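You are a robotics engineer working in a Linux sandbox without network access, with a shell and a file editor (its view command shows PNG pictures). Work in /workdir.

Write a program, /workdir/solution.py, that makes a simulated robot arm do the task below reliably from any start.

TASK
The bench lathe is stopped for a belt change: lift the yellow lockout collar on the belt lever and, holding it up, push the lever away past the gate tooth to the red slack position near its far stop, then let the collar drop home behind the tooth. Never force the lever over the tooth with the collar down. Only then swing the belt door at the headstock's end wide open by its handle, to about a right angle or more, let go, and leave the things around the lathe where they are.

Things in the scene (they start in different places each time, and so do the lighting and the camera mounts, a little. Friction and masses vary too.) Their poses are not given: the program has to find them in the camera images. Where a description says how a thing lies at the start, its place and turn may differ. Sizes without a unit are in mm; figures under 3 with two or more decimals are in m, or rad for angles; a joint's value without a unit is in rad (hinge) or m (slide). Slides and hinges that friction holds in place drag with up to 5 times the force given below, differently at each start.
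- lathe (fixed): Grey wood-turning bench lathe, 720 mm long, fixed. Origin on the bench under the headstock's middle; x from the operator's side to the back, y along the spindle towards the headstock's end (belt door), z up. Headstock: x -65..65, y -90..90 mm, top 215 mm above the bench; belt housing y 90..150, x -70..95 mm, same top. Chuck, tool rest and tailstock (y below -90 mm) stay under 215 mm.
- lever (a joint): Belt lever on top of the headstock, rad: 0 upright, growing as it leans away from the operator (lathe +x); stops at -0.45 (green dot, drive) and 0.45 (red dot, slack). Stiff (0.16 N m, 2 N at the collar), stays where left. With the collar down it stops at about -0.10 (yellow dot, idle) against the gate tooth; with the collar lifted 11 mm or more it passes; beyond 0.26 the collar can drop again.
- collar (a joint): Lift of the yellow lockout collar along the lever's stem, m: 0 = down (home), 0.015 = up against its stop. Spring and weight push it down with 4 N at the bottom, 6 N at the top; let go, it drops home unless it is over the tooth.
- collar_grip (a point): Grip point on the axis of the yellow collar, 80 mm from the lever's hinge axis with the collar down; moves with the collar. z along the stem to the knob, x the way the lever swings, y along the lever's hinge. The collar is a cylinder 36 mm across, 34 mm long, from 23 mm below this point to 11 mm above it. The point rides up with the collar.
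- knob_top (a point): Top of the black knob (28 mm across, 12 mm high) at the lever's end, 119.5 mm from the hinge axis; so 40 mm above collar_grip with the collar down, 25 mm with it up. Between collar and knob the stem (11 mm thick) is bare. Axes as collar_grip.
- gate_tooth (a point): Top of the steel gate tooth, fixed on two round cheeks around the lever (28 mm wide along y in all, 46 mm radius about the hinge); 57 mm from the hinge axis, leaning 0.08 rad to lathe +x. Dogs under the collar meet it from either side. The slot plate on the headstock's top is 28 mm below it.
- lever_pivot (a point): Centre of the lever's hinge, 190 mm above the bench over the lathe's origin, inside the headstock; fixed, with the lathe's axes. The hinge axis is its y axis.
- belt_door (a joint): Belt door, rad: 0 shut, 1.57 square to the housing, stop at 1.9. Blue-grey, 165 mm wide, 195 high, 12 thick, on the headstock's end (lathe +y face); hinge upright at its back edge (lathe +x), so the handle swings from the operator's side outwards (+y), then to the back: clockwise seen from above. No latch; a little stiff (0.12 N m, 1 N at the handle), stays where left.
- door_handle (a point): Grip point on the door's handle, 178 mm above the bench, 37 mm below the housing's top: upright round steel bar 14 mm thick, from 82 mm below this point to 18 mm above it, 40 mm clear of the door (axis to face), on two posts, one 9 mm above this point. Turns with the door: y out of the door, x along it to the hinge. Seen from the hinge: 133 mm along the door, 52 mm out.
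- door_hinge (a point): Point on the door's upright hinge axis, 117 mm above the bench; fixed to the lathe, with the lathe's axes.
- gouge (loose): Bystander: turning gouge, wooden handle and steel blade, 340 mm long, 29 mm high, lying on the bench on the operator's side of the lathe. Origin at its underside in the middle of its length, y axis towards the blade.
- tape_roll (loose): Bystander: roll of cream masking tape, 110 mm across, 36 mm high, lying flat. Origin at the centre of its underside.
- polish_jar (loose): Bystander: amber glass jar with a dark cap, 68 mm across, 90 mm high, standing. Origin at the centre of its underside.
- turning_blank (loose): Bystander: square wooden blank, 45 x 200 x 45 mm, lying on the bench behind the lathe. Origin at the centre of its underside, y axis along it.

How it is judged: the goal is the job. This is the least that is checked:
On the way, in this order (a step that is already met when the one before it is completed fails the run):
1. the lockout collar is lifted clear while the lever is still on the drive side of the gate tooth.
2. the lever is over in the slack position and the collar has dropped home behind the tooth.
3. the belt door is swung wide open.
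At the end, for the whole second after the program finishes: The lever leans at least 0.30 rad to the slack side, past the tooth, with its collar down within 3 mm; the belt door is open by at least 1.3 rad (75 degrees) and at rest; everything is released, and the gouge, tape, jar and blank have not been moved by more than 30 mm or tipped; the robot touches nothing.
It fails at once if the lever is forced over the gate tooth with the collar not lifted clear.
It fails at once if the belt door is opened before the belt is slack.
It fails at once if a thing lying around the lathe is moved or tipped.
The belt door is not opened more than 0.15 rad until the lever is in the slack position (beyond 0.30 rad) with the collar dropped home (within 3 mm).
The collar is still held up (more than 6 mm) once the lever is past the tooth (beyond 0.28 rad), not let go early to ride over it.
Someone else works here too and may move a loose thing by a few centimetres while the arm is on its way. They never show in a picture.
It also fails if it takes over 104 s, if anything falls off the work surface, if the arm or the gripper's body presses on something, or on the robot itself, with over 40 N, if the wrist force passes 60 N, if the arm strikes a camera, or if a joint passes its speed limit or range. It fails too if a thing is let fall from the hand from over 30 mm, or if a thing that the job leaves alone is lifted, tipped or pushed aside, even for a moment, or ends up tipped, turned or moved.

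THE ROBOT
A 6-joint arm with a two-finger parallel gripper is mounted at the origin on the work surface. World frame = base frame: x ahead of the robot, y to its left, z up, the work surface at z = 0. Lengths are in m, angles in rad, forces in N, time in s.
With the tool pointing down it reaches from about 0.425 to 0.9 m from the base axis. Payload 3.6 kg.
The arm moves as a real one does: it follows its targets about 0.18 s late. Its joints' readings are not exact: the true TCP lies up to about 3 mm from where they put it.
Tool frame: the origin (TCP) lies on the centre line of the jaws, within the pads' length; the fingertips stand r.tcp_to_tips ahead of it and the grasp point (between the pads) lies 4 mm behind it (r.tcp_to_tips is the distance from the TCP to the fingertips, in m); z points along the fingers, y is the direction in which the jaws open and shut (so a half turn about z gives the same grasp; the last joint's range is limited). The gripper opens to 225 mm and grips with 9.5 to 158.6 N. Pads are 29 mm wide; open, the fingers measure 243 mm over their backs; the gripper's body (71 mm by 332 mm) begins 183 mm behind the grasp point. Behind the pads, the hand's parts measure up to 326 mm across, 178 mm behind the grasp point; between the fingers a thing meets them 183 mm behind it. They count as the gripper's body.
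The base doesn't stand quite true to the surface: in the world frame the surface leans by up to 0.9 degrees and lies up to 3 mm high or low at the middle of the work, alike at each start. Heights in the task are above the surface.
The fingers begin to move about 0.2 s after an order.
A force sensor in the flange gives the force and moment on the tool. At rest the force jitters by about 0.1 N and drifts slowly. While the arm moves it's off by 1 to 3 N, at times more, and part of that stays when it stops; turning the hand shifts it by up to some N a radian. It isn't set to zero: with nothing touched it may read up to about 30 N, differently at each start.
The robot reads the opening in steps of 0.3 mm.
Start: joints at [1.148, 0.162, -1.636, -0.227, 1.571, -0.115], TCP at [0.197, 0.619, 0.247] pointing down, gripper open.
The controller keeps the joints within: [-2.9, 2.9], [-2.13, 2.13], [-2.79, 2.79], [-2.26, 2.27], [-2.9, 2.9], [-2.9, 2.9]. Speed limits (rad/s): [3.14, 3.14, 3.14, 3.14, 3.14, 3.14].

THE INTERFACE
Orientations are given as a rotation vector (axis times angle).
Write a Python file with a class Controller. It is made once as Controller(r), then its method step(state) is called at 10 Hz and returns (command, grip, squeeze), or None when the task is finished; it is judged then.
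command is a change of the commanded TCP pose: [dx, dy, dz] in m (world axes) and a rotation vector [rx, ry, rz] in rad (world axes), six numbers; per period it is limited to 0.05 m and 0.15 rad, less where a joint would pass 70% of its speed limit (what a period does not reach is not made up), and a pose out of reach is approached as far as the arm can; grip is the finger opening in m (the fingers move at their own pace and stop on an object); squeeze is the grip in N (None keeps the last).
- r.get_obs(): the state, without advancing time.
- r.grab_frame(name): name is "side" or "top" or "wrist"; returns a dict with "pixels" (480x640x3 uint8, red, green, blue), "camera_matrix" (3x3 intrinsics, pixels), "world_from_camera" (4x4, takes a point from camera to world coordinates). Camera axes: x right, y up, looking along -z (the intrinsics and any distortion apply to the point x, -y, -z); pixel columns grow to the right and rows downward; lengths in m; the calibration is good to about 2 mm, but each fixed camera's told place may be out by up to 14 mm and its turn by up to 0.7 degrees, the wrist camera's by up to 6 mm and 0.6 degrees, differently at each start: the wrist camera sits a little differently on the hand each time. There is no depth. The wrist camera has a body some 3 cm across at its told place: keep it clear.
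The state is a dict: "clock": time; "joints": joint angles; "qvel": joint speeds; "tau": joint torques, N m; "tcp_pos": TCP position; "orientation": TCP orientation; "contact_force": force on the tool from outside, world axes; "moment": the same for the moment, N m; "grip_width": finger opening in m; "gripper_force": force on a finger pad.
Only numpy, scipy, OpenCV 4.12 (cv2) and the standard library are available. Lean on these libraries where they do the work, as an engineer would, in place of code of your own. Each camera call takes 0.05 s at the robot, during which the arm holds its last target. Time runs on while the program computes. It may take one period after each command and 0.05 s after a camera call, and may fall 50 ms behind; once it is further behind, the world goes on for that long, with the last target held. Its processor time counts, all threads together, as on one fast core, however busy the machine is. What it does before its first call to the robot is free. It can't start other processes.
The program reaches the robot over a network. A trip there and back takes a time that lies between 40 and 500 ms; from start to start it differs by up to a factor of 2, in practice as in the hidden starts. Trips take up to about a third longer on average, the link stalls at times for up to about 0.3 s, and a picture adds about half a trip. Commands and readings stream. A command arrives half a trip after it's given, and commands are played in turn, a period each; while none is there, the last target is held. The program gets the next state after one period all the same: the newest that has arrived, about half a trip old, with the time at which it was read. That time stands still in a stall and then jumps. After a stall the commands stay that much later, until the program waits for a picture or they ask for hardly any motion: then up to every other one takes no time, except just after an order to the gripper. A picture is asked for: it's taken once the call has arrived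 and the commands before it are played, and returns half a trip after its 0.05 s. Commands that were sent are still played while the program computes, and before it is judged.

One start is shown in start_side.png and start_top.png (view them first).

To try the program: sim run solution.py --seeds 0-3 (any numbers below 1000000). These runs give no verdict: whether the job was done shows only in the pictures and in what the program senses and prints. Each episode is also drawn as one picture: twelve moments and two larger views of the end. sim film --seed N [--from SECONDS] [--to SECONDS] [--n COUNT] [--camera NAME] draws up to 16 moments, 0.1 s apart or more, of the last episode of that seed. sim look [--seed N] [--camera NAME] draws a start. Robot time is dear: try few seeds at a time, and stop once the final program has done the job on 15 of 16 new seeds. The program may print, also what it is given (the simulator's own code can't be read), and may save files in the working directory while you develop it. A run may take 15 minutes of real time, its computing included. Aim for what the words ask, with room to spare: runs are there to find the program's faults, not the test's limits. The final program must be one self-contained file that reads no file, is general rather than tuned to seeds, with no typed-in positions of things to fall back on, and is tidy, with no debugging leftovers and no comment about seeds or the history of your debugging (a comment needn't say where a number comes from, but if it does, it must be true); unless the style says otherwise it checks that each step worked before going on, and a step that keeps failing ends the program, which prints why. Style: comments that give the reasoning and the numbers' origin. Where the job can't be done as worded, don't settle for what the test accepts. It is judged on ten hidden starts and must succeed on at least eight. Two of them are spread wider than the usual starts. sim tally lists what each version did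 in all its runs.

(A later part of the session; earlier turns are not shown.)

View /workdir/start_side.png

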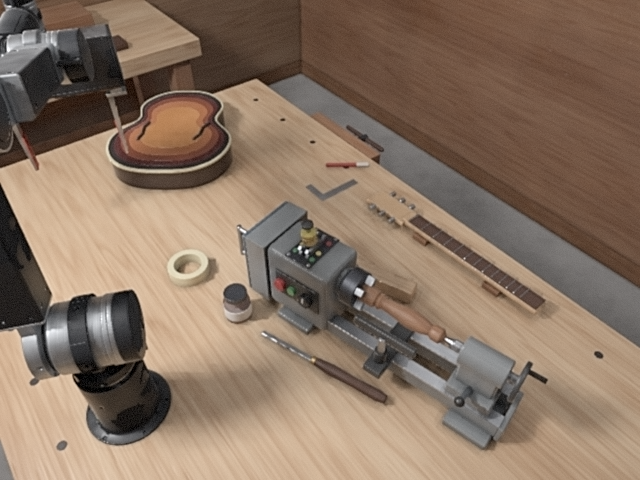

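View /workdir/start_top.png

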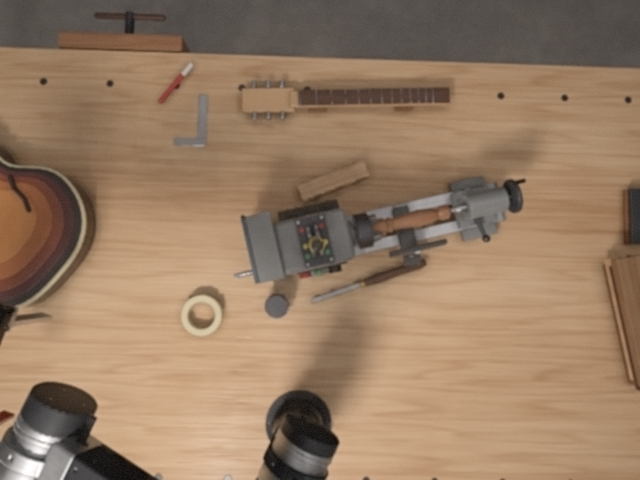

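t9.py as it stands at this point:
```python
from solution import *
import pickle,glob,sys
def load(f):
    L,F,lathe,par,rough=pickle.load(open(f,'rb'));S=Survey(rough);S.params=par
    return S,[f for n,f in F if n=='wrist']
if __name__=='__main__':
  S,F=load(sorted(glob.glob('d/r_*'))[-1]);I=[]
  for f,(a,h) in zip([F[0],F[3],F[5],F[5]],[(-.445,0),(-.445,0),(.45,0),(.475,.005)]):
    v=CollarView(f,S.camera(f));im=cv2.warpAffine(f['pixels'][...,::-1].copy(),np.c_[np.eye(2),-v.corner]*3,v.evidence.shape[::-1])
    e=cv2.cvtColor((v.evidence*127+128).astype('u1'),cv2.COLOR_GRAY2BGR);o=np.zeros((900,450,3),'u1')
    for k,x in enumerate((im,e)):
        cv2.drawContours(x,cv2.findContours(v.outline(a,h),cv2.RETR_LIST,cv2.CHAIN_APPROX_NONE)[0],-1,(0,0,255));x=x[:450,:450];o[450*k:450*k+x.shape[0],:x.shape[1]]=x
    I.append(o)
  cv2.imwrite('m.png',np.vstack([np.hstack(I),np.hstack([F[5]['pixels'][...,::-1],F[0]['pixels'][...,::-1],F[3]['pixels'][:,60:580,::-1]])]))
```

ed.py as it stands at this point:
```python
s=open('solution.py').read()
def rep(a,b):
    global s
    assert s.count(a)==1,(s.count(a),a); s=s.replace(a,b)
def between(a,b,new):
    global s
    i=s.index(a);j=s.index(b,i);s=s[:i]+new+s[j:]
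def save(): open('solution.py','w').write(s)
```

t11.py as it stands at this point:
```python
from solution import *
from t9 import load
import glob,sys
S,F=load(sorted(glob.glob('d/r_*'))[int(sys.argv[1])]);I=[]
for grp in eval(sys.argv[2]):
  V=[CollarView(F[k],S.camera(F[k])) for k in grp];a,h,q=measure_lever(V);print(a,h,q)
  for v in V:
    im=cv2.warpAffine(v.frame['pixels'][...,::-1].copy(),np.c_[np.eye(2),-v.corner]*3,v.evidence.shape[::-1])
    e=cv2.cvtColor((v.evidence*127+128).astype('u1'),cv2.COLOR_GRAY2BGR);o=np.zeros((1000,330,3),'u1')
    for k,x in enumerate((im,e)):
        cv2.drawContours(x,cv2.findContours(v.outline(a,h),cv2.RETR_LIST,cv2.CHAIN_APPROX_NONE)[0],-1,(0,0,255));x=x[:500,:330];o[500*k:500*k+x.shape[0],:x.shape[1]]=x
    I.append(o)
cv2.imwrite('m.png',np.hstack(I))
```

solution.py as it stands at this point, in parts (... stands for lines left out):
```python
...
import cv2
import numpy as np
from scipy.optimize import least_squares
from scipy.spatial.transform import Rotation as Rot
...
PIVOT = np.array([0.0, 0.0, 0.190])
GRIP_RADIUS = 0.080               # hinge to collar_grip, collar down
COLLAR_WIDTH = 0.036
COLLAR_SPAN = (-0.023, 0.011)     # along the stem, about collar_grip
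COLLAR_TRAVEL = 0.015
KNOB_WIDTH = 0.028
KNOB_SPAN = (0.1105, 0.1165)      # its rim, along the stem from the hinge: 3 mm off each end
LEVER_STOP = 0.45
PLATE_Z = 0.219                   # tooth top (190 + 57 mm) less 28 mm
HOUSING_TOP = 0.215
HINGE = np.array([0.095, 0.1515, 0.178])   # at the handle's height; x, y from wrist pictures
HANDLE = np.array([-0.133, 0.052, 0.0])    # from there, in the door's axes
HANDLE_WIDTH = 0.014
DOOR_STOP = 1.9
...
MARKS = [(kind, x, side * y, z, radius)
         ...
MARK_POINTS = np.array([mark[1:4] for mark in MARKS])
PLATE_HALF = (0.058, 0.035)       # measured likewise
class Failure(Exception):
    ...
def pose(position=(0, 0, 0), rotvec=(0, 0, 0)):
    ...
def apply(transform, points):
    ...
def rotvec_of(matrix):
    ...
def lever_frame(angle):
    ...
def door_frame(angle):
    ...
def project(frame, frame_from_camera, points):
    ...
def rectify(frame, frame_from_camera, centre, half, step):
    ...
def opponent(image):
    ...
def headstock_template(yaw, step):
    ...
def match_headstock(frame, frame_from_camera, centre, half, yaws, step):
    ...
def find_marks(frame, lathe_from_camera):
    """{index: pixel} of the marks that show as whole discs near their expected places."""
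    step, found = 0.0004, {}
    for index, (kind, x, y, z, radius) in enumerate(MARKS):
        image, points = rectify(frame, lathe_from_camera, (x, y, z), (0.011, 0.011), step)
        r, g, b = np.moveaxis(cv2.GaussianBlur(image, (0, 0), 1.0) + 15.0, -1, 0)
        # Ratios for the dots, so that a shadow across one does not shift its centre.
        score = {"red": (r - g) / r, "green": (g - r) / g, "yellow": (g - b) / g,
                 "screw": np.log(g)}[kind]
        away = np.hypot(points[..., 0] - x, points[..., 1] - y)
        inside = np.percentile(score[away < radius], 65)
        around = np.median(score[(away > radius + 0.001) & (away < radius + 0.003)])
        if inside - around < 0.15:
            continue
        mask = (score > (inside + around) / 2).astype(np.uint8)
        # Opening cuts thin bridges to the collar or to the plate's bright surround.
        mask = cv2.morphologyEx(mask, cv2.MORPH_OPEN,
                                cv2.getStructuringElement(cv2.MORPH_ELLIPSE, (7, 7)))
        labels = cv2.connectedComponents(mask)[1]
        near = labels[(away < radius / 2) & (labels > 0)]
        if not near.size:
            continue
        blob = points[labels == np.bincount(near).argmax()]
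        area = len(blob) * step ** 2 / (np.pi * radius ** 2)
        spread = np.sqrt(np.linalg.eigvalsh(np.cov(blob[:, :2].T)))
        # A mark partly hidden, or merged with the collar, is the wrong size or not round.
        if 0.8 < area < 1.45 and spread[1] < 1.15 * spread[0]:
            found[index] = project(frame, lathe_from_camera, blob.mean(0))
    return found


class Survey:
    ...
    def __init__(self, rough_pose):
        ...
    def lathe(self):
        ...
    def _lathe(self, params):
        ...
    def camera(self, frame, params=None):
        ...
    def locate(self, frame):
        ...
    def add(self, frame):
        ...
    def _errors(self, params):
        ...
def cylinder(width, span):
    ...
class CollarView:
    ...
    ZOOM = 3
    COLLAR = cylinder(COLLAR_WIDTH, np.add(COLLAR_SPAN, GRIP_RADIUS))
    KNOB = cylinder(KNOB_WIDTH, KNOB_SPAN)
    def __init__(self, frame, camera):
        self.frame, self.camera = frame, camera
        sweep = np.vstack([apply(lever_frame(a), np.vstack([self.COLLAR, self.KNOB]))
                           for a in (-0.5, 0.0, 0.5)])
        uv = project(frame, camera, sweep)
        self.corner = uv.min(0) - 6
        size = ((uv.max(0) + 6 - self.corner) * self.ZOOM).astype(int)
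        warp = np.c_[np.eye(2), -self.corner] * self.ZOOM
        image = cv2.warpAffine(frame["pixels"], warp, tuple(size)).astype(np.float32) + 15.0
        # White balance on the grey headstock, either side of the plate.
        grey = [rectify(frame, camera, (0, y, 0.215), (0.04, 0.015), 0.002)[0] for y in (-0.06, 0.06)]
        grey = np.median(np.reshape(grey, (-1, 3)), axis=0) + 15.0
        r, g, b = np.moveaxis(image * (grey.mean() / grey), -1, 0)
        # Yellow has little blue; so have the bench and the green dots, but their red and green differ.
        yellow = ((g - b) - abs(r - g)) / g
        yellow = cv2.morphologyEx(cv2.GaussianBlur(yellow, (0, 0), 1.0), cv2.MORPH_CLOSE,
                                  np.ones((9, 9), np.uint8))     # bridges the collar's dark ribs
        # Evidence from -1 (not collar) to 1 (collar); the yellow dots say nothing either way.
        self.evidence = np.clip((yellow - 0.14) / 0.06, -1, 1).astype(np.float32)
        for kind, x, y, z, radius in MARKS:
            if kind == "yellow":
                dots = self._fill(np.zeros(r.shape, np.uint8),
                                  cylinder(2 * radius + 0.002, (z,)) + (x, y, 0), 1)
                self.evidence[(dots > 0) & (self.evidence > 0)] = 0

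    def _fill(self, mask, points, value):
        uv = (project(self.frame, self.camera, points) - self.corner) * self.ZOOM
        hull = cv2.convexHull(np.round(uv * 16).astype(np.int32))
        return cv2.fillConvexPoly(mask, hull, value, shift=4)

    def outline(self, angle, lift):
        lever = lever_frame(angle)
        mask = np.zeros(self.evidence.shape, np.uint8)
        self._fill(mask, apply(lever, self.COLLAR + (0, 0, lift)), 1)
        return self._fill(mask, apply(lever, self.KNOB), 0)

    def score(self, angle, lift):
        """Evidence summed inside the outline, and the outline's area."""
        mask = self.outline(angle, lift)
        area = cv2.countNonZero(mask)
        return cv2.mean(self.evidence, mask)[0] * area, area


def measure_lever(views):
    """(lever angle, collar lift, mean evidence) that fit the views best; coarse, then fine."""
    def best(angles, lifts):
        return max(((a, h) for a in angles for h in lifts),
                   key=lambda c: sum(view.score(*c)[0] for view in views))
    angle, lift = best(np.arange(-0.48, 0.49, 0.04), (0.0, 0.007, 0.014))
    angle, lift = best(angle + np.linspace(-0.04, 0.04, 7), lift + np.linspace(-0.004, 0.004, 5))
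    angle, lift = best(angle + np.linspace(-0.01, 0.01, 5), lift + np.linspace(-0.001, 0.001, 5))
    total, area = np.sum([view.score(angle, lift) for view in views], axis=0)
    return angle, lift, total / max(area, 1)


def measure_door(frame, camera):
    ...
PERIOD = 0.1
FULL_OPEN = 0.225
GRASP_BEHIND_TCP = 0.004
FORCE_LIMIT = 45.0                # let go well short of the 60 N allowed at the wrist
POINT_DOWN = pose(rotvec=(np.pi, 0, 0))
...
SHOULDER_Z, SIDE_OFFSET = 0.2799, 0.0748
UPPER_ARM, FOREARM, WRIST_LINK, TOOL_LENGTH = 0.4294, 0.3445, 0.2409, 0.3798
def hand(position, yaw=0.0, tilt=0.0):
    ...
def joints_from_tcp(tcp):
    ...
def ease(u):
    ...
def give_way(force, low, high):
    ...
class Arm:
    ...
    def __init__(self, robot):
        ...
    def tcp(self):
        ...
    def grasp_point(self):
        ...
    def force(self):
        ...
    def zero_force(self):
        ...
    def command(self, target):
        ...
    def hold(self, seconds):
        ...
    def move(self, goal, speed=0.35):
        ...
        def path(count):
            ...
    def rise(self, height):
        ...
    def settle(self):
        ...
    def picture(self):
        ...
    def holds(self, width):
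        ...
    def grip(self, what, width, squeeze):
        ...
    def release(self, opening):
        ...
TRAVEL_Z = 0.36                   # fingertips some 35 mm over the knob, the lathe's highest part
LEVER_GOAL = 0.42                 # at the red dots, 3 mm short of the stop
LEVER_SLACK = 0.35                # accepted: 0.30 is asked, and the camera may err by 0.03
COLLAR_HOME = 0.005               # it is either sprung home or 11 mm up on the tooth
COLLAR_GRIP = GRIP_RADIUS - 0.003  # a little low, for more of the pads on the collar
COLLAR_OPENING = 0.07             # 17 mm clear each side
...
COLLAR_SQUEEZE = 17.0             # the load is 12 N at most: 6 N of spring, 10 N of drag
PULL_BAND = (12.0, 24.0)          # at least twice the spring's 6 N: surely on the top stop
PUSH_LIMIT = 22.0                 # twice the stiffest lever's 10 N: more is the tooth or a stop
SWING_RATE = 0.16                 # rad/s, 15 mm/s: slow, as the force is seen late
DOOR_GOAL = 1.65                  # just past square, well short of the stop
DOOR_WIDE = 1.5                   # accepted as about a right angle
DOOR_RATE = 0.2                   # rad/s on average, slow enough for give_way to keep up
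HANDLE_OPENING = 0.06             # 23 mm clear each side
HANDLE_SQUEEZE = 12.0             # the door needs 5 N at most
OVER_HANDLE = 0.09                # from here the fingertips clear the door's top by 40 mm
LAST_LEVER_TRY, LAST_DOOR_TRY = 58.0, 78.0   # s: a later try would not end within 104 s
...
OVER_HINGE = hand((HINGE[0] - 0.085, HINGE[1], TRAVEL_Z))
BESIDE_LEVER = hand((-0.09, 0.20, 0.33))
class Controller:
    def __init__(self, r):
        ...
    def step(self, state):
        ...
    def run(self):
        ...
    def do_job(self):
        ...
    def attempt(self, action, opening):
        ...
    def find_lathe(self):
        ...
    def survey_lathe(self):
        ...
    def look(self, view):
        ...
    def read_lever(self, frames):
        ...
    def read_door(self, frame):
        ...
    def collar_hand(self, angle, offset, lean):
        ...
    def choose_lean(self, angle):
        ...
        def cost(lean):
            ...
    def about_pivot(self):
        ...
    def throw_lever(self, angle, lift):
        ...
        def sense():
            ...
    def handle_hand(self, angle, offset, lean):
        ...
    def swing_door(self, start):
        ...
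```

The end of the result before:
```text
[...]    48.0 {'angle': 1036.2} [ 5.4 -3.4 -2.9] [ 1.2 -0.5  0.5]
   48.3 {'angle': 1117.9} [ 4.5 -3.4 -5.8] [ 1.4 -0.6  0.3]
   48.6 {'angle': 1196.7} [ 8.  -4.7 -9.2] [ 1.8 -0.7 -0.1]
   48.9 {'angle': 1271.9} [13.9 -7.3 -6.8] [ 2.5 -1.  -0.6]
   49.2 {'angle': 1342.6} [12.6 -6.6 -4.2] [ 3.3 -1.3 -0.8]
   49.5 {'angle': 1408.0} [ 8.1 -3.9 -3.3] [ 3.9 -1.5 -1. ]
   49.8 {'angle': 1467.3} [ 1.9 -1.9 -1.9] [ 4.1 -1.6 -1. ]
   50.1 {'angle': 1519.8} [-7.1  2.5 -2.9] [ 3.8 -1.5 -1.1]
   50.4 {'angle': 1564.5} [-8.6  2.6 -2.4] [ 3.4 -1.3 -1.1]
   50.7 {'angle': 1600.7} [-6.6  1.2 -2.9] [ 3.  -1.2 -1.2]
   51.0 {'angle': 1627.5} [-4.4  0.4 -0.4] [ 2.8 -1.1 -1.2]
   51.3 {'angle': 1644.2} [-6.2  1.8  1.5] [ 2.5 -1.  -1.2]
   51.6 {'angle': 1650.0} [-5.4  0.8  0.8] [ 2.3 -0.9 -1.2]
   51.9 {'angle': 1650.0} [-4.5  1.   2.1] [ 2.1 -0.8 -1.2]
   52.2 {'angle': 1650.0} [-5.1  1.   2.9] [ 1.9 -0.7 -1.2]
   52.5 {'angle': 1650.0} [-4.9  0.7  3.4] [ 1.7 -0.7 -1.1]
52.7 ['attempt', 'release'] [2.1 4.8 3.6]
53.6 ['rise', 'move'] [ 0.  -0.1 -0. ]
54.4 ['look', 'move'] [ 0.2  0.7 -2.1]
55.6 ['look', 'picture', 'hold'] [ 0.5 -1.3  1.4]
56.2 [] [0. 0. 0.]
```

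```bash
cd /workdir; sim run dev.py --seeds 2-5
```

```text
seed 2: ran (57.97 s, 1.68 s of it while the program computed)
  peaks (forces smoothed over 0.04 s; joint_speed as a share of its limit): {'wrist_N': 36.29, 'joint_speed': 0.44}
  printed:
     t 18.3 lever [-312.   -2.  568.] rms 0.25 [7, 3, 5, 4, 6] [-10.   -3.1  -0.5   4.3   6.3  -6.3   1.7   2.8   3.7   3.4   6.   -0.1] door 
     t 36.3 lever [467.   3. 660.] rms 0.25 [7, 3, 5, 4, 6, 6, 6] [-10.   -3.1  -0.5   7.7   5.2 -12.4   2.6   4.    2.8   0.3   8.2  -6.6] door 
    Done: lever at 0.47 rad, collar 3.0 mm, door at 1.64 rad.
    d/r_1799224074570.pk lathe 0.483 -0.056 yaw 0.05
     lean 0.15 swing from -0.315 to 0.397 n 58 lift over tooth [15. 15.] F [ -9.3 -11.1 -35.7] [  6.9   4.6 -12.9]
     door F [-12.1  -8.3 -10.4] [12.1  2.3 14.3] off [ 2.5 -1.  -0.7]
seed 3: ran (72.93 s, 2.02 s of it while the program computed)
  peaks (forces smoothed over 0.04 s; joint_speed as a share of its limit): {'wrist_N': 31.26, 'joint_speed': 0.44}
  printed:
     t 19.4 lever [-160.    4.  296.] rms 0.22 [7, 5, 5, 4, 8] [-1.7  9.4 -3.6  6.1  2.2  8.2  0.6 -0.6 -1.2  5.  -3.7 -2.2] door 
     t 36.5 lever [432.   8. 416.] rms 0.22 [7, 5, 5, 4, 8, 4, 5] [ -1.6   9.4  -3.5   9.1   3.4  -2.8   2.1   0.1  -1.8   2.9   0.1 -13.1] door 
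     t 54.5 lever [432.   7. 409.] rms 0.22 [7, 5, 5, 4, 8, 4, 5, 4, 5] [ -1.6   9.4  -3.5  11.    3.6  -2.6   2.1   0.2  -1.8   2.6   0.  -13.1] door 
     t 71.3 lever [432.  10. 402.] rms 0.21 [7, 5, 5, 4, 8, 4, 5, 4, 5, 3, 5] [ -1.6   9.4  -3.5  11.7   4.   -2.5   2.1   0.3  -1.8   2.5   0.1 -13.1] door 
    Stopped: the lever stays at 0.43 rad with the collar 10 mm up, so the door was left shut.
    d/r_1799224082335.pk lathe 0.616 -0.142 yaw 0.12
     lean -0.15 swing from -0.160 to 0.399 n 53 lift over tooth [14.9 15. ] F [ -8.1  -9.  -31.8] [  6.7   6.1 -10.1]
seed 4: ran (20.6 s, 1.28 s of it while the program computed)
  peaks (forces smoothed over 0.04 s; joint_speed as a share of its limit): {'wrist_N': 4.57, 'joint_speed': 0.43}
  printed:
     t 18.9 lever [-165.   14. -100.] rms 0.23 [6, 6, 5, 7, 8] [10.4 -4.6 -2.6  3.   8.  51.7  0.7 -2.4  4.9  2.5 -1.5 -3.4] door 
    Stopped: the yellow collar is not to be seen.
    d/r_1799224049819.pk lathe 0.566 -0.133 yaw -0.07
seed 5: ran (72.64 s, 1.91 s of it while the program computed)
  peaks (forces smoothed over 0.04 s; joint_speed as a share of its limit): {'wrist_N': 30.57, 'joint_speed': 0.44}
  printed:
     t 18.1 lever [-382.    2.  384.] rms 0.25 [4, 5, 5, 4, 6] [ 2.7 -0.8 -3.4  3.2  5.8 17.3 -0.2 -4.5  2.7 -0.1  0.8 -0.3] door 
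     t 35.4 lever [440.   5. 588.] rms 0.26 [4, 5, 5, 4, 6, 3, 6] [ 2.7 -0.8 -3.1  5.5 10.2  9.7  1.1 -4.3  1.9 -0.8  4.1 -7.8] door 
     t 51.7 lever [440.   4. 598.] rms 0.26 [4, 5, 5, 4, 6, 3, 6, 4, 6] [ 2.7 -0.8 -3.   5.8 12.1  9.9  1.  -4.4  1.9 -0.5  3.9 -7.8] door 
    Done: lever at 0.44 rad, collar 4.0 mm, door at 1.62 rad.
    d/r_1799224083536.pk lathe 0.564 -0.168 yaw -0.29
     lean 0.00 swing from -0.390 to 0.397 n 61 lift over tooth [14.9 15. ] F [ -6.8  -6.3 -30.9] [  3.1   2.  -10.3]
     door F [-9.1 -9.6 -8.3] [15.1  0.   6.5] off [ 2.  -0.8 -0.4]
seed 2 drawn, picture: /workdir/pics/film_10_2.png
seed 3 drawn, picture: /workdir/pics/film_10_3.png
seed 4 drawn, picture: /workdir/pics/film_10_4.png
seed 5 drawn, picture: /workdir/pics/film_10_5.png
4 run
```

```bash
cd /workdir; cat > t12.py <<'E'
from solution import *
from t9 import load
import glob,sys
rows=[]
for fn in sorted(glob.glob('d/r_*'))[-5:]:
  S,F=load(fn);I=[]
  for k in (0,1,2,3,4,6):
    o=np.zeros((420,380,3),'u1')
    if k<len(F):
      f=F[k];c=project(f,S.camera(f),np.array([0.01 if k==6 else -.01,0,.26]));im=cv2.getRectSubPix(f['pixels'],(126,140),tuple(map(float,c)))
      o[:,:378]=cv2.resize(im[...,::-1],None,fx=3,fy=3)
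    I.append(o)
  rows.append(np.hstack(I))
cv2.imwrite('m.png',np.vstack(rows))
E
python3 t12.py
```

View /workdir/m.png

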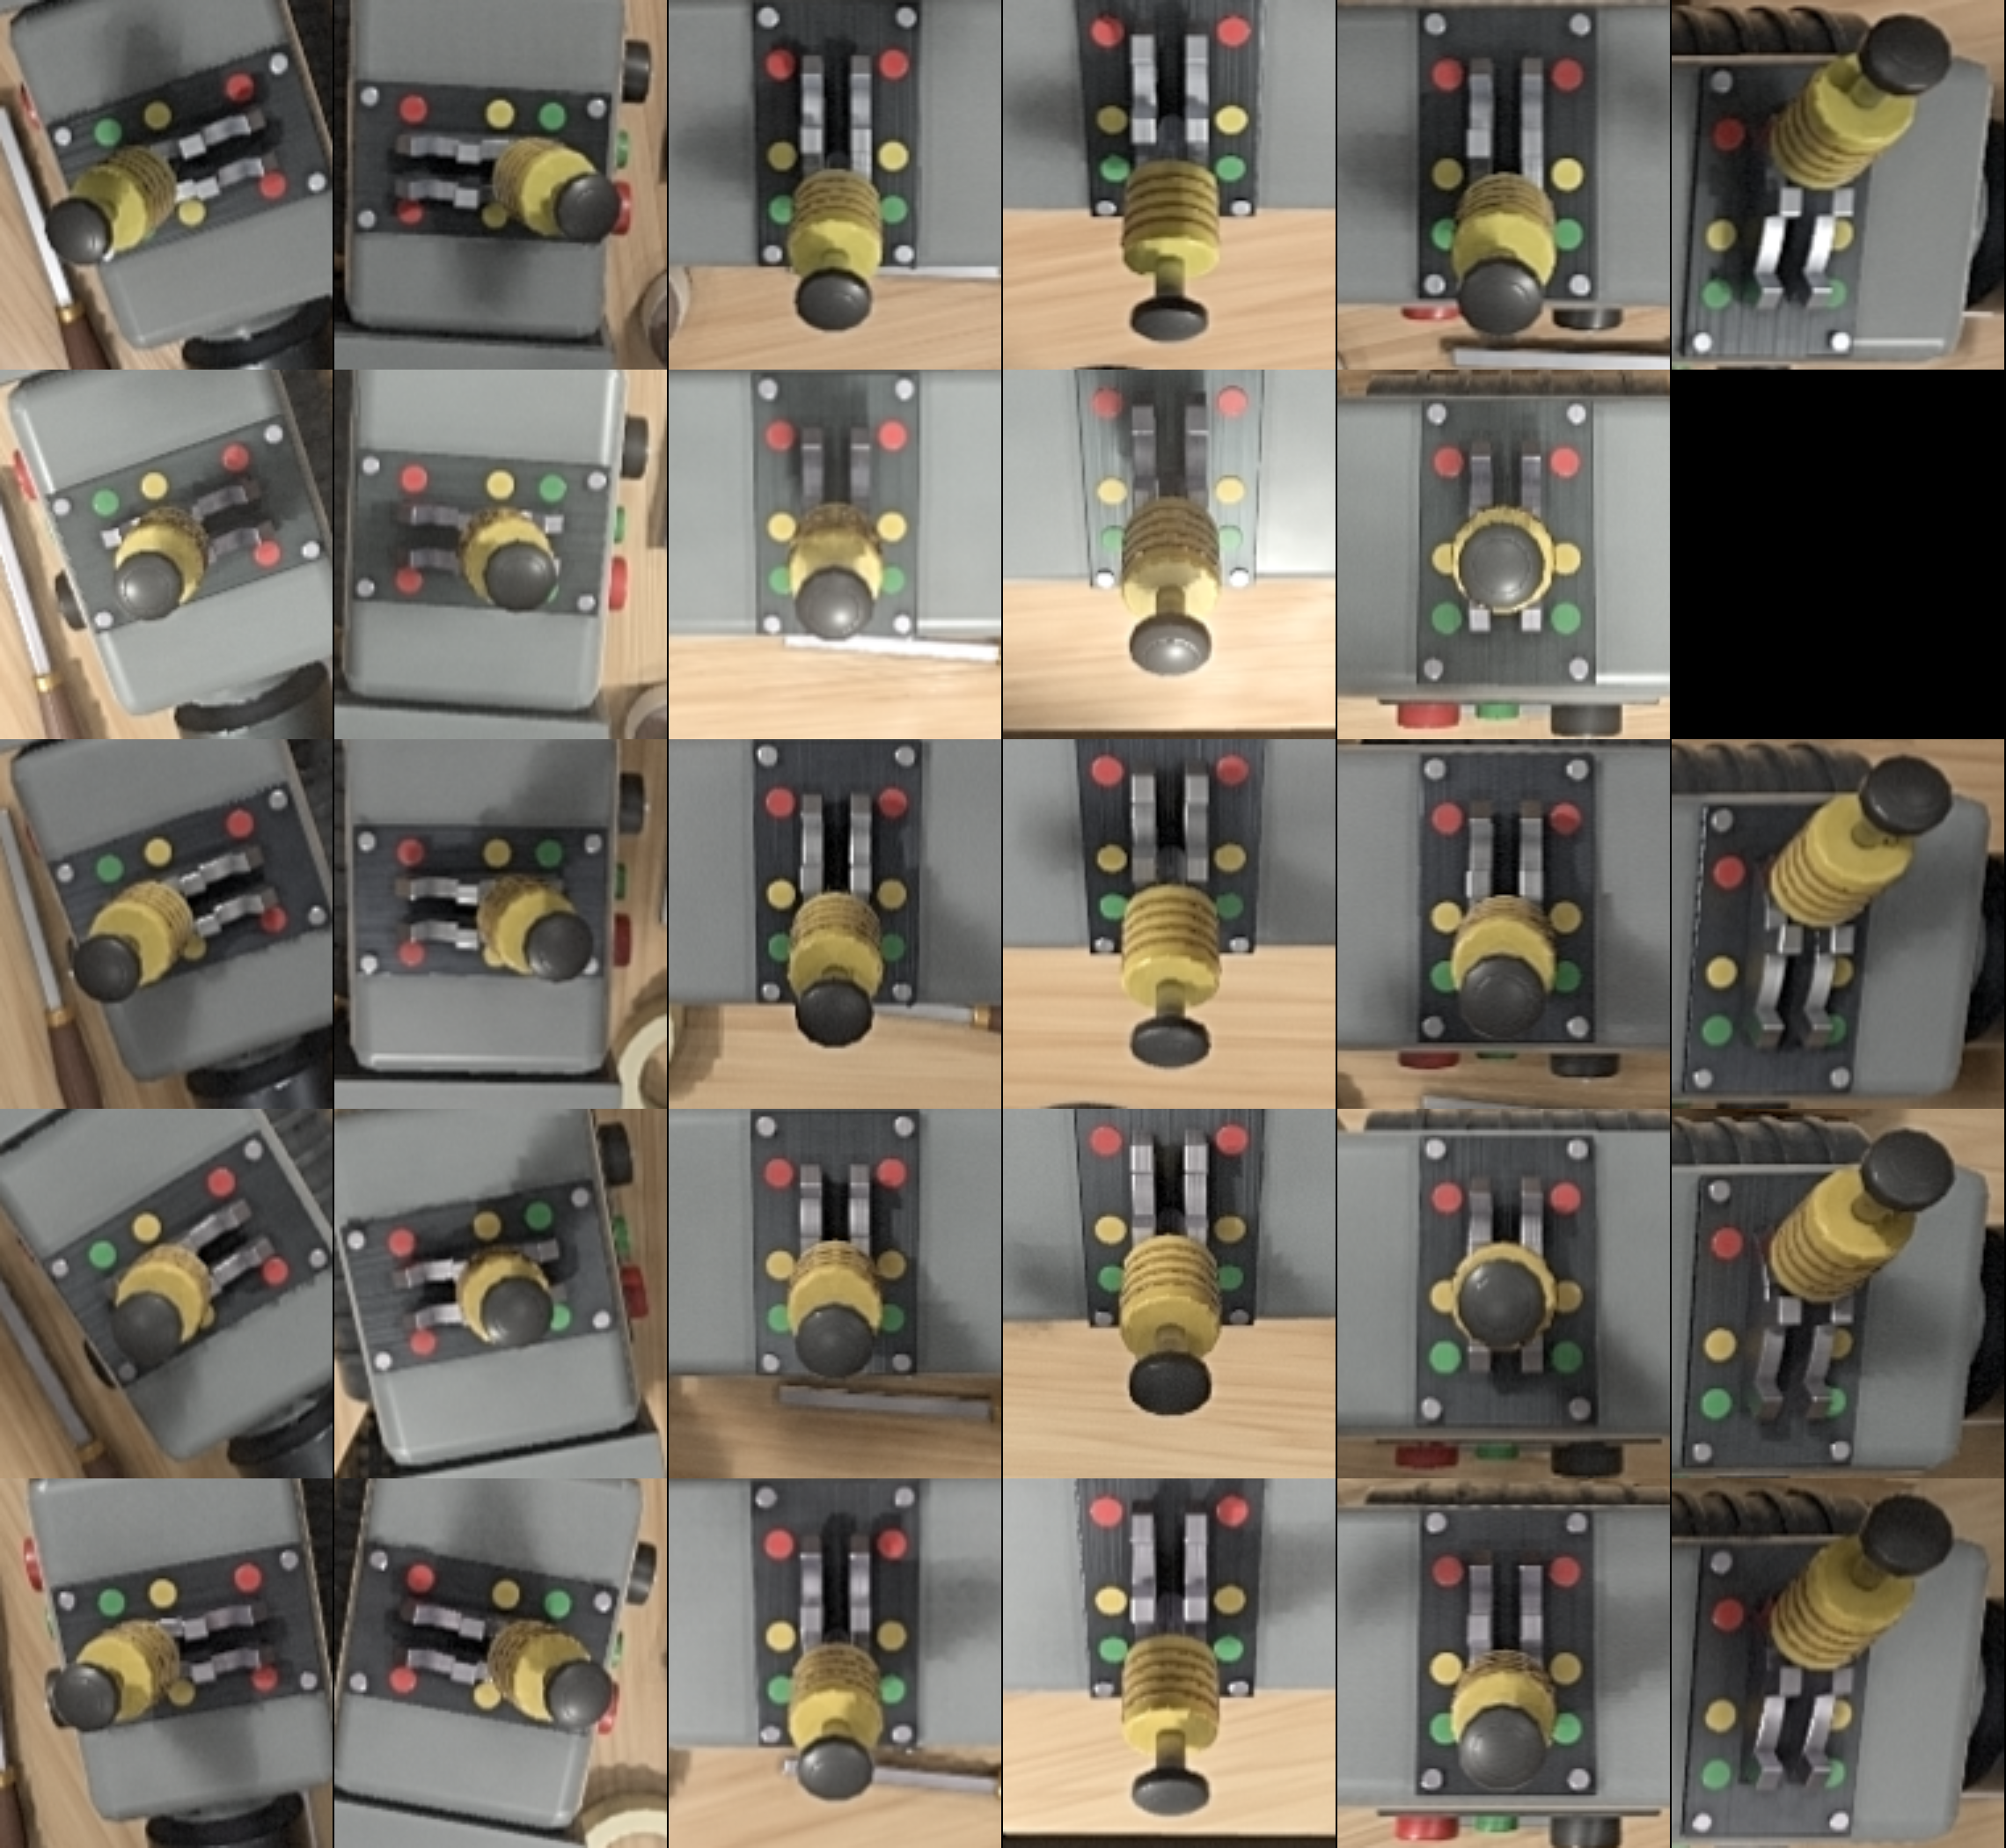

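```bash
cd /workdir; python3 - <<'E'
from ed import *
between("        # Yellow has little blue","    def _fill",'''        warmth = cv2.GaussianBlur((np.minimum(r, g) - b) / g, (0, 0), 1.0).astype(np.float32)
        # From -1 (grey, black, red or green) to 1 (collar; but also bench and yellow dots).
        warm = np.clip((warmth - 0.17) / 0.06, -1, 1)
        # The collar's hue can be near the bench's, so warmth counts for it only where the
        # background is grey: over the headstock's top, off the yellow dots.
        on_grey = np.zeros(warm.shape, np.uint8)
        self._fill(on_grey, [(x, y, HOUSING_TOP) for x in (-0.06, 0.06) for y in (-0.085, 0.085)], 1)
        for kind, x, y, z, radius in MARKS:
            if kind == "yellow":
                self._fill(on_grey, cylinder(2 * radius + 0.002, (z,)) + (x, y, 0), 0)
        self.for_collar = np.where(on_grey, warm, np.minimum(warm, 0))
        self.for_knob = np.minimum(-warm, 0)      # the black knob is never warm

''')
between("    def outline(","\n\ndef measure_lever",'''    def score(self, angle, lift):
        """Evidence summed over the collar and the knob in front of it, and the collar's area."""
        lever = lever_frame(angle)
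        blank = np.zeros(self.for_collar.shape, np.uint8)
        knob = self._fill(blank.copy(), apply(lever, self.KNOB), 1) > 0
        collar = (self._fill(blank, apply(lever, self.COLLAR + (0, 0, lift)), 1) > 0) & ~knob
        return self.for_collar[collar].sum() + self.for_knob[knob].sum(), collar.sum()
''')
rep("(0, y, 0.215)","(0, y, HOUSING_TOP)")
save()
E
cat > t11.py <<'E'
from solution import *
from t9 import load
import glob,sys
rows=[]
for fn in sorted(glob.glob('d/r_*'))[int(sys.argv[1]):]:
  S,F=load(fn);I=[];out=[]
  for grp in [(0,1,2,3,4)]+[(k,k+1) for k in range(5,len(F)-1,2)]:
    V=[CollarView(F[k],S.camera(F[k])) for k in grp];a,h,q=measure_lever(V);out.append('%.3f %.1f %.2f'%(a,h*1e3,q))
    for v in V:
      x=cv2.cvtColor(((v.for_collar)*127+128).astype('u1'),cv2.COLOR_GRAY2BGR);o=np.zeros((450,300,3),'u1')
      for P,c in((v.COLLAR+(0,0,h),(0,0,255)),(v.KNOB,(0,255,0))):
        m=v._fill(np.zeros(x.shape[:2],'u1'),apply(lever_frame(a),P),1);cv2.drawContours(x,cv2.findContours(m,cv2.RETR_LIST,cv2.CHAIN_APPROX_NONE)[0],-1,c)
      x=x[:450,:300];o[:x.shape[0],:x.shape[1]]=x;I.append(o)
  print(fn,out);rows.append(np.hstack((I+[I[0]*0]*7)[:7]))
cv2.imwrite('m.png',np.vstack(rows[-4:]))
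E
python3 t11.py -6
```

View /workdir/m.png

```text
d/r_1799223901989.pk ['-0.435 -1.5 0.74', '-0.400 -1.0 0.80', '-0.072 11.5 0.56', '0.440 -1.0 0.84']
d/r_1799224027249.pk ['-0.432 -1.0 0.74', '0.472 -1.5 0.84']
d/r_1799224049819.pk ['-0.178 1.0 0.56']
d/r_1799224074570.pk ['-0.315 -3.0 0.74', '0.472 -2.0 0.89']
d/r_1799224082335.pk ['-0.168 -2.0 0.70', '0.445 -1.5 0.89', '0.445 -2.0 0.88', '0.445 -1.5 0.88']
d/r_1799224083536.pk ['-0.395 -1.0 0.74', '0.453 -2.5 0.89', '0.453 -2.0 0.89']
```

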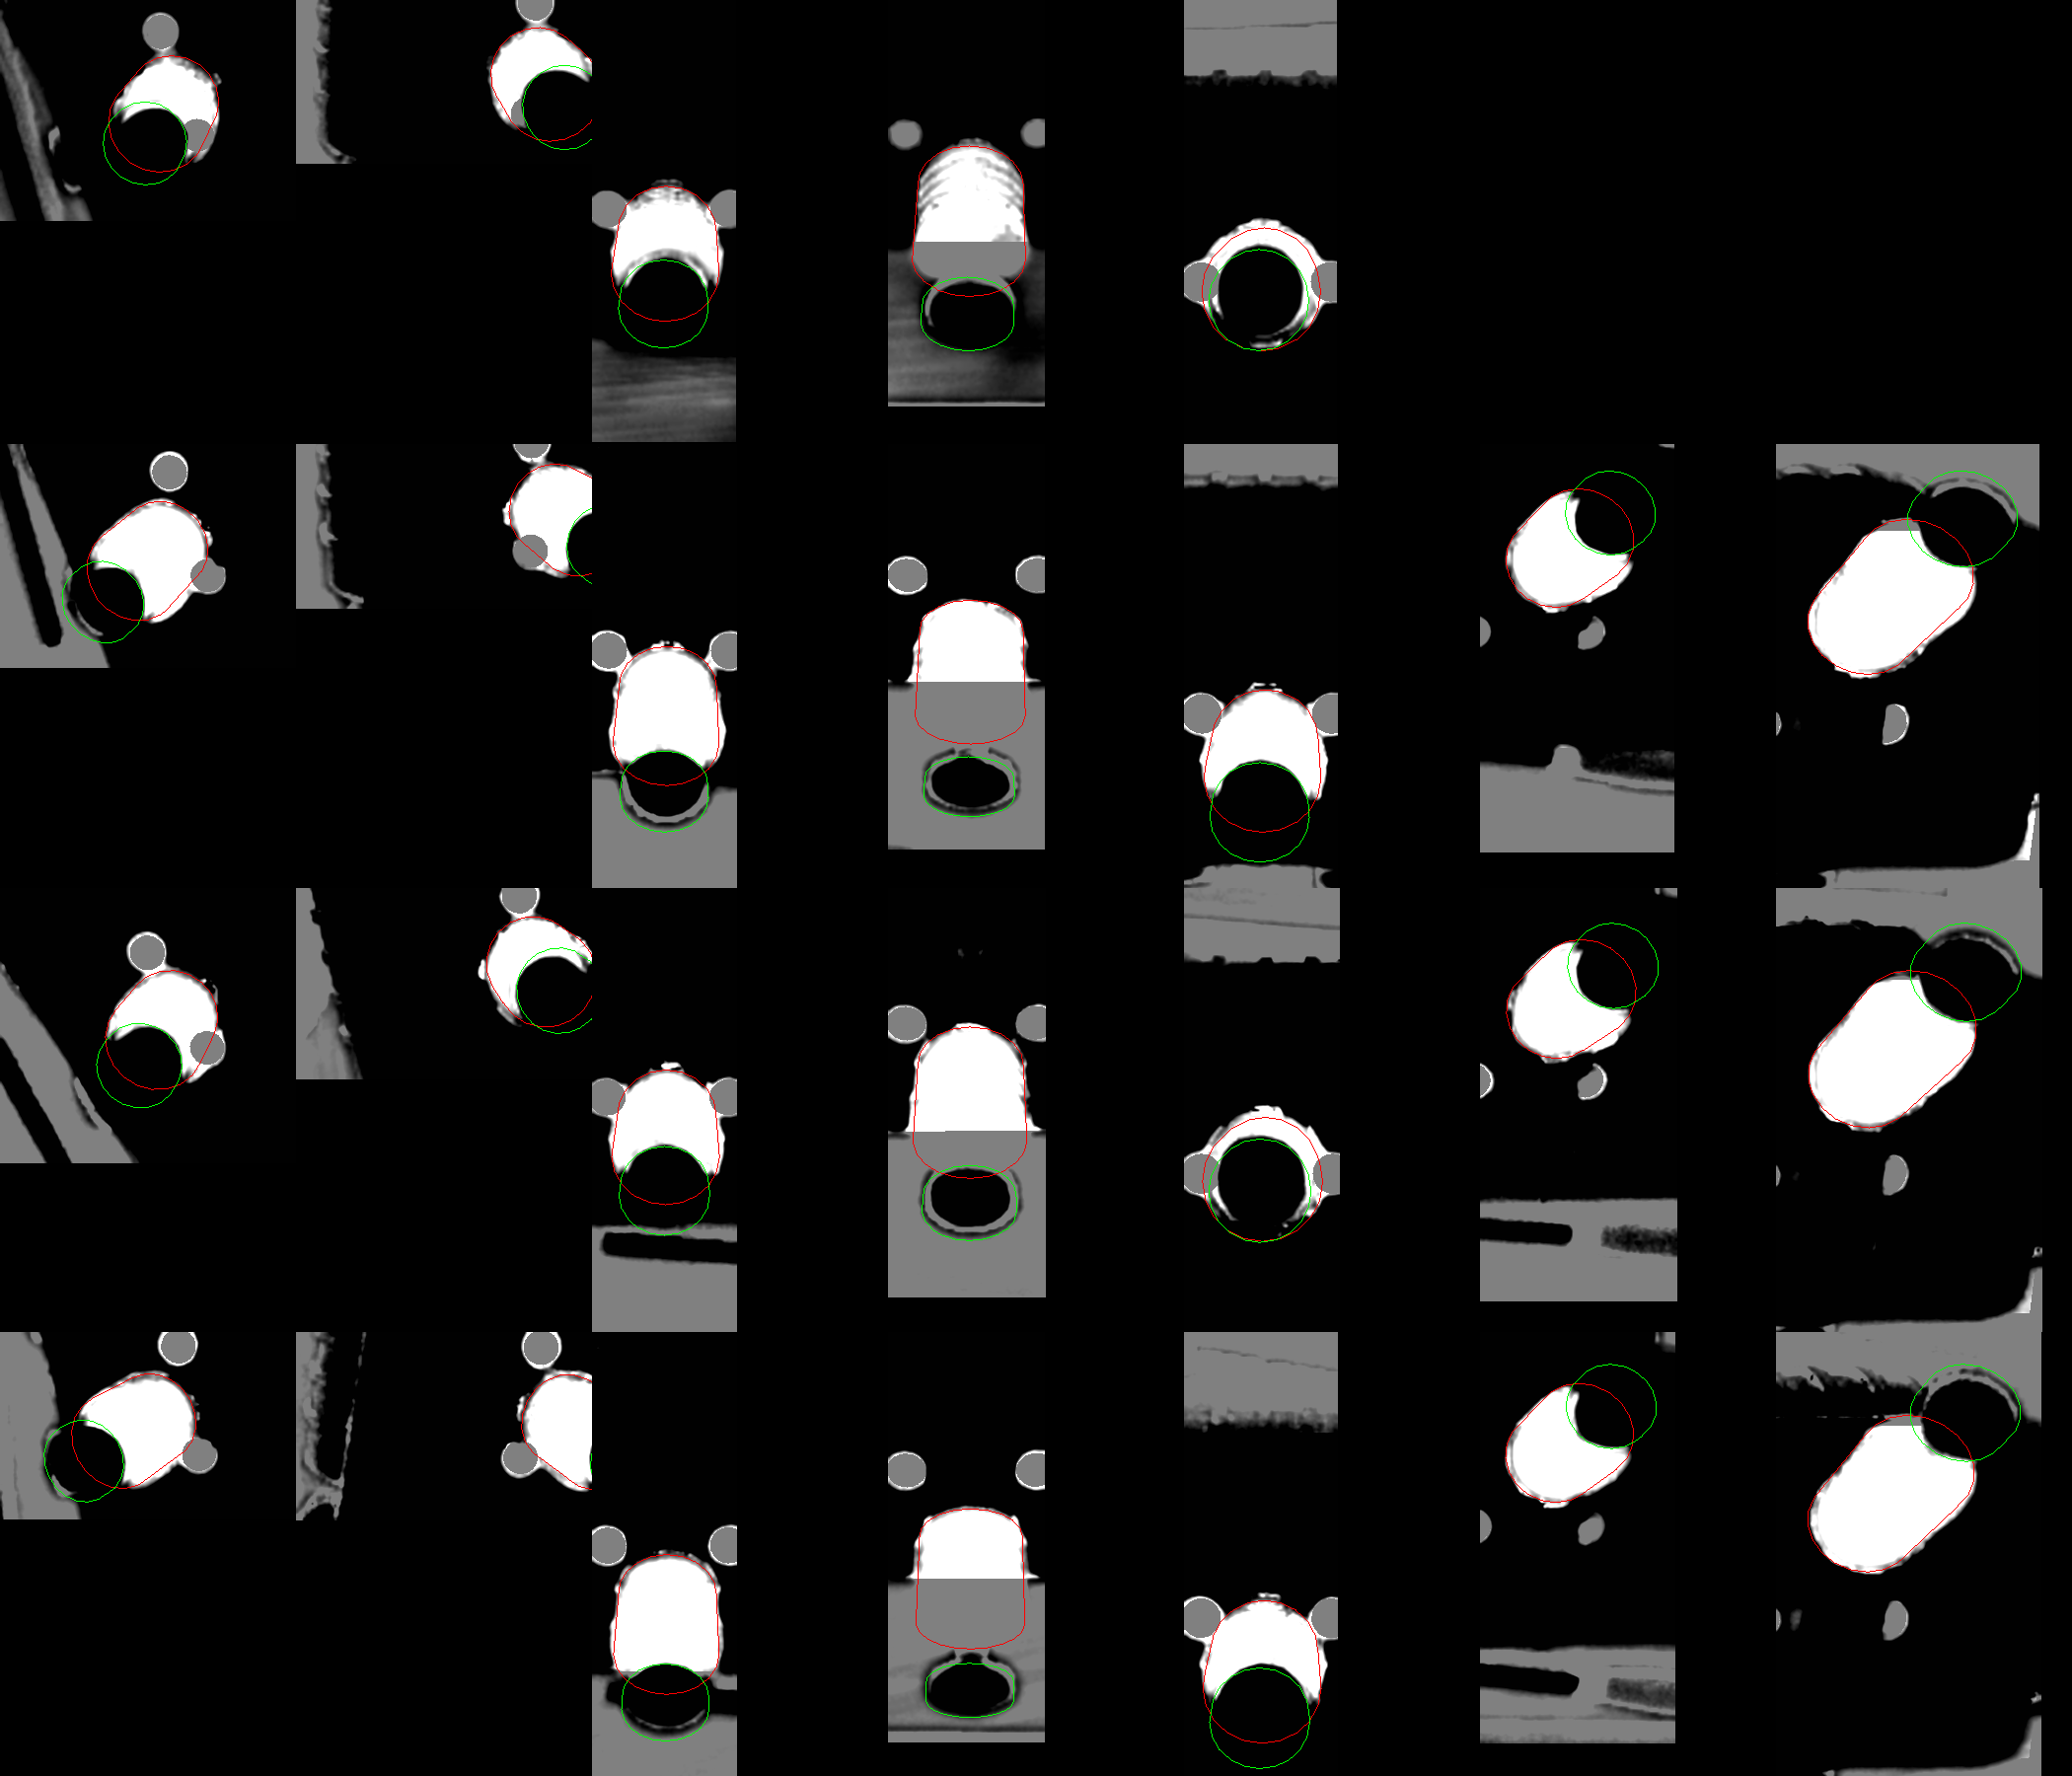

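```bash
cd /workdir; cat > t13.py <<'E'
import re,glob,sys
src=open('solution.py').read().replace("        # A mark partly hidden,","        ST.append((index,area,spread[1]/spread[0],inside-around,np.linalg.norm(blob.mean(0)[:2]-(x,y))*1e3,*(blob.mean(0)[:2]-(x,y))*1e3))\n        # A mark")
ST=[];exec(src)
from t9 import load
for fn in sorted(glob.glob('d/r_*'))[int(sys.argv[1]):]:
  S,F=load(fn)
  for f in F[:7]:
    n=len(ST);m=find_marks(f,S.camera(f));print(len(m),len(S.locate(f)) if 0 else '',' '.join('%d:%.2f/%.2f/%.1f%s'%(s[0],s[1],s[2],s[4],' ' if s[0] in m else '*') for s in ST[n:]))
  print()
A=np.array(ST)
for i in range(10):
  a=A[(A[:,0]==i)&(A[:,2]<1.15)];print(i,len(a),np.median(a[:,1:],0).round(2),a[:,-2:].std(0).round(2))
E
python3 t13.py -4
```

```text
5  0:1.13/1.15/0.6* 1:1.11/1.11/0.4  6:1.12/1.05/0.2  7:1.01/1.04/0.3  8:0.91/1.04/0.1  9:1.02/1.12/0.3 
6  0:1.09/1.12/0.4  1:1.14/1.12/0.6  6:1.11/1.04/0.1  7:0.95/1.06/0.3  8:0.96/1.10/0.2  9:1.00/1.05/0.2 
4  0:1.13/1.06/0.3  1:1.13/1.06/0.2  6:1.12/1.10/0.2  7:1.02/1.15/0.2* 8:3.51/1.49/6.0* 9:0.93/1.06/0.3 
7  0:1.05/1.01/0.2  1:1.07/1.04/0.5  2:1.07/1.07/0.8  3:1.07/1.05/0.8  6:1.08/1.10/0.6  7:0.91/1.08/0.2  8:3.04/1.34/6.1* 9:1.03/1.07/0.6 
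8  0:1.14/1.10/0.5  1:1.15/1.05/0.2  4:1.10/1.02/0.4  5:1.13/1.04/0.2  6:1.07/1.11/0.1  7:0.98/1.09/0.2  8:0.99/1.09/0.2  9:1.04/1.14/0.2 

5  0:1.21/1.09/0.5  1:1.15/1.11/0.3  4:1.12/1.08/0.5  6:1.17/1.08/0.2  7:1.12/1.12/0.6  8:1.00/1.15/0.2*
2  0:1.10/1.10/0.1  1:1.15/1.12/0.4  5:1.11/1.19/0.5* 6:1.11/1.27/0.9* 7:1.11/1.18/0.3* 8:0.78/1.61/1.4* 9:1.12/1.19/0.5*
6  0:1.21/1.08/0.7  1:1.21/1.10/0.4  4:1.03/1.56/2.4* 5:1.03/1.44/1.5* 6:1.19/1.07/0.2  7:1.12/1.12/0.3  8:1.04/1.09/0.3  9:1.11/1.13/0.3 
4  0:1.20/1.13/0.5  1:1.14/1.07/0.2  2:0.87/1.52/0.9* 3:0.85/1.18/0.7* 5:1.04/1.29/0.8* 6:1.20/1.10/0.2  7:1.03/1.07/0.2  8:6.66/1.20/2.2* 9:5.21/1.52/4.2*
6  0:1.22/1.06/0.5  1:1.18/1.07/0.3  4:1.01/1.59/2.6* 5:1.11/1.34/1.3* 6:1.11/1.03/0.2  7:1.17/1.03/0.4  8:1.16/1.04/0.3  9:1.13/1.06/0.3 
6  0:1.15/1.06/0.3  2:1.23/1.02/0.2  3:0.99/1.52/2.8* 4:1.09/1.12/0.4  5:1.03/1.46/1.3* 6:1.09/1.08/0.2  8:0.86/1.07/0.2  9:1.00/1.08/0.1 
6  0:1.28/1.03/0.2  2:1.02/1.13/0.9  3:1.01/1.58/3.0* 4:1.14/1.05/0.6  6:1.18/1.03/0.2  8:0.96/1.07/0.1  9:1.07/1.03/0.2 

7  0:1.22/1.10/0.7  1:1.23/1.14/0.6  4:1.18/1.14/0.8  6:1.14/1.11/0.3  7:1.04/1.13/0.4  8:0.93/1.08/0.2  9:1.02/1.09/0.3 
5  0:1.15/1.04/0.3  1:1.25/1.18/0.9* 4:1.12/1.21/1.7* 5:1.08/1.20/0.7* 6:1.01/1.07/0.3  7:1.04/1.11/0.2  8:1.03/1.14/0.2  9:1.13/1.05/0.2 
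5  0:1.22/1.06/0.4  1:1.20/1.14/0.6  4:0.94/1.48/2.2* 5:1.02/1.45/1.8* 6:1.08/1.09/0.2  7:1.07/1.10/0.3  8:0.91/1.17/0.2* 9:1.06/1.10/0.2 
4  0:1.15/1.06/0.3  1:1.20/1.17/0.5* 2:0.77/1.04/0.4* 3:1.00/1.15/0.4  4:1.08/1.61/2.1* 5:1.09/1.42/1.7* 6:1.02/1.08/0.1  7:0.98/1.11/0.1  8:6.54/1.19/2.2* 9:6.38/1.20/2.5*
8  0:1.23/1.06/0.5  1:1.26/1.08/0.3  3:0.96/1.18/1.7* 4:1.26/1.10/0.3  5:1.24/1.11/0.3  6:1.06/1.02/0.3  7:1.08/1.05/0.3  8:0.99/1.09/0.4  9:1.21/1.02/0.3 
4  0:1.17/1.09/0.6  6:1.12/1.07/0.2  7:0.60/2.49/2.3* 8:1.01/1.06/0.1  9:1.09/1.13/0.3 
5  0:1.20/1.05/0.1  2:0.89/1.28/0.8* 3:1.00/1.50/3.1* 4:1.22/1.06/0.5  5:0.93/1.67/2.6* 6:1.07/1.11/0.3  8:0.98/1.08/0.2  9:1.03/1.08/0.1 

5  0:1.20/1.12/0.7  1:1.21/1.10/0.2  4:1.21/1.13/0.6  6:1.14/1.12/0.3  7:1.05/1.06/0.4  8:1.00/1.17/0.2*
5  0:1.22/1.12/0.6  1:1.28/1.14/1.2  5:1.24/1.24/0.9* 6:1.18/1.14/0.1  7:1.14/1.13/0.4  9:1.14/1.13/0.1 
5  0:1.27/1.06/0.5  1:1.30/1.08/0.7  4:1.09/1.45/1.9* 5:1.17/1.36/1.4* 6:1.16/1.10/0.2  7:1.06/1.08/0.1  8:5.24/1.60/4.1* 9:1.17/1.11/0.2 
4  0:1.19/1.11/0.5  1:1.22/1.14/0.3  2:0.83/1.30/0.5* 4:1.29/1.34/0.6* 5:1.21/1.47/0.5* 6:1.09/1.06/0.1  7:1.09/1.13/0.2  8:6.57/1.22/2.4* 9:6.11/1.27/2.9*
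6  0:1.18/1.11/0.5  1:1.23/1.12/0.4  4:1.04/1.54/2.3* 5:1.16/1.38/1.3* 6:1.14/1.06/0.1  7:1.12/1.08/0.2  8:1.05/1.12/0.1  9:1.09/1.05/0.1 
2  0:1.15/1.10/0.2  2:0.78/1.13/0.5* 3:0.99/1.41/2.8* 5:1.13/1.38/1.1* 6:1.02/1.05/0.1  8:0.95/1.18/0.2* 9:0.97/1.16/0.2*
6  0:1.18/1.10/0.6  2:1.15/1.10/0.7  3:0.98/1.53/3.1* 4:1.16/1.08/0.3  6:1.12/1.03/0.3  8:0.87/1.10/0.3  9:0.93/1.10/0.1 

0 25 [ 1.19  1.09  0.28  0.47  0.03 -0.38] [0.21 0.19]
1 18 [1.19 1.11 0.27 0.38 0.05 0.18] [0.29 0.32]
2 6 [1.05 1.08 0.17 0.62 0.05 0.26] [0.43 0.41]
3 2 [ 1.03  1.1   0.16  0.58  0.43 -0.37] [0.25 0.03]
4 9 [ 1.16  1.08  0.17  0.49 -0.01 -0.47] [0.21 0.23]
5 2 [1.18 1.08 0.18 0.28 0.08 0.25] [0.06 0.08]
6 25 [ 1.12  1.08  0.8   0.2  -0.03  0.12] [0.18 0.12]
7 18 [ 1.05  1.08  0.8   0.29 -0.02  0.2 ] [0.18 0.17]
8 14 [0.98 1.09 0.77 0.2  0.06 0.07] [0.13 0.16]
9 19 [ 1.06  1.08  0.8   0.24 -0.04  0.12] [0.18 0.12]
```

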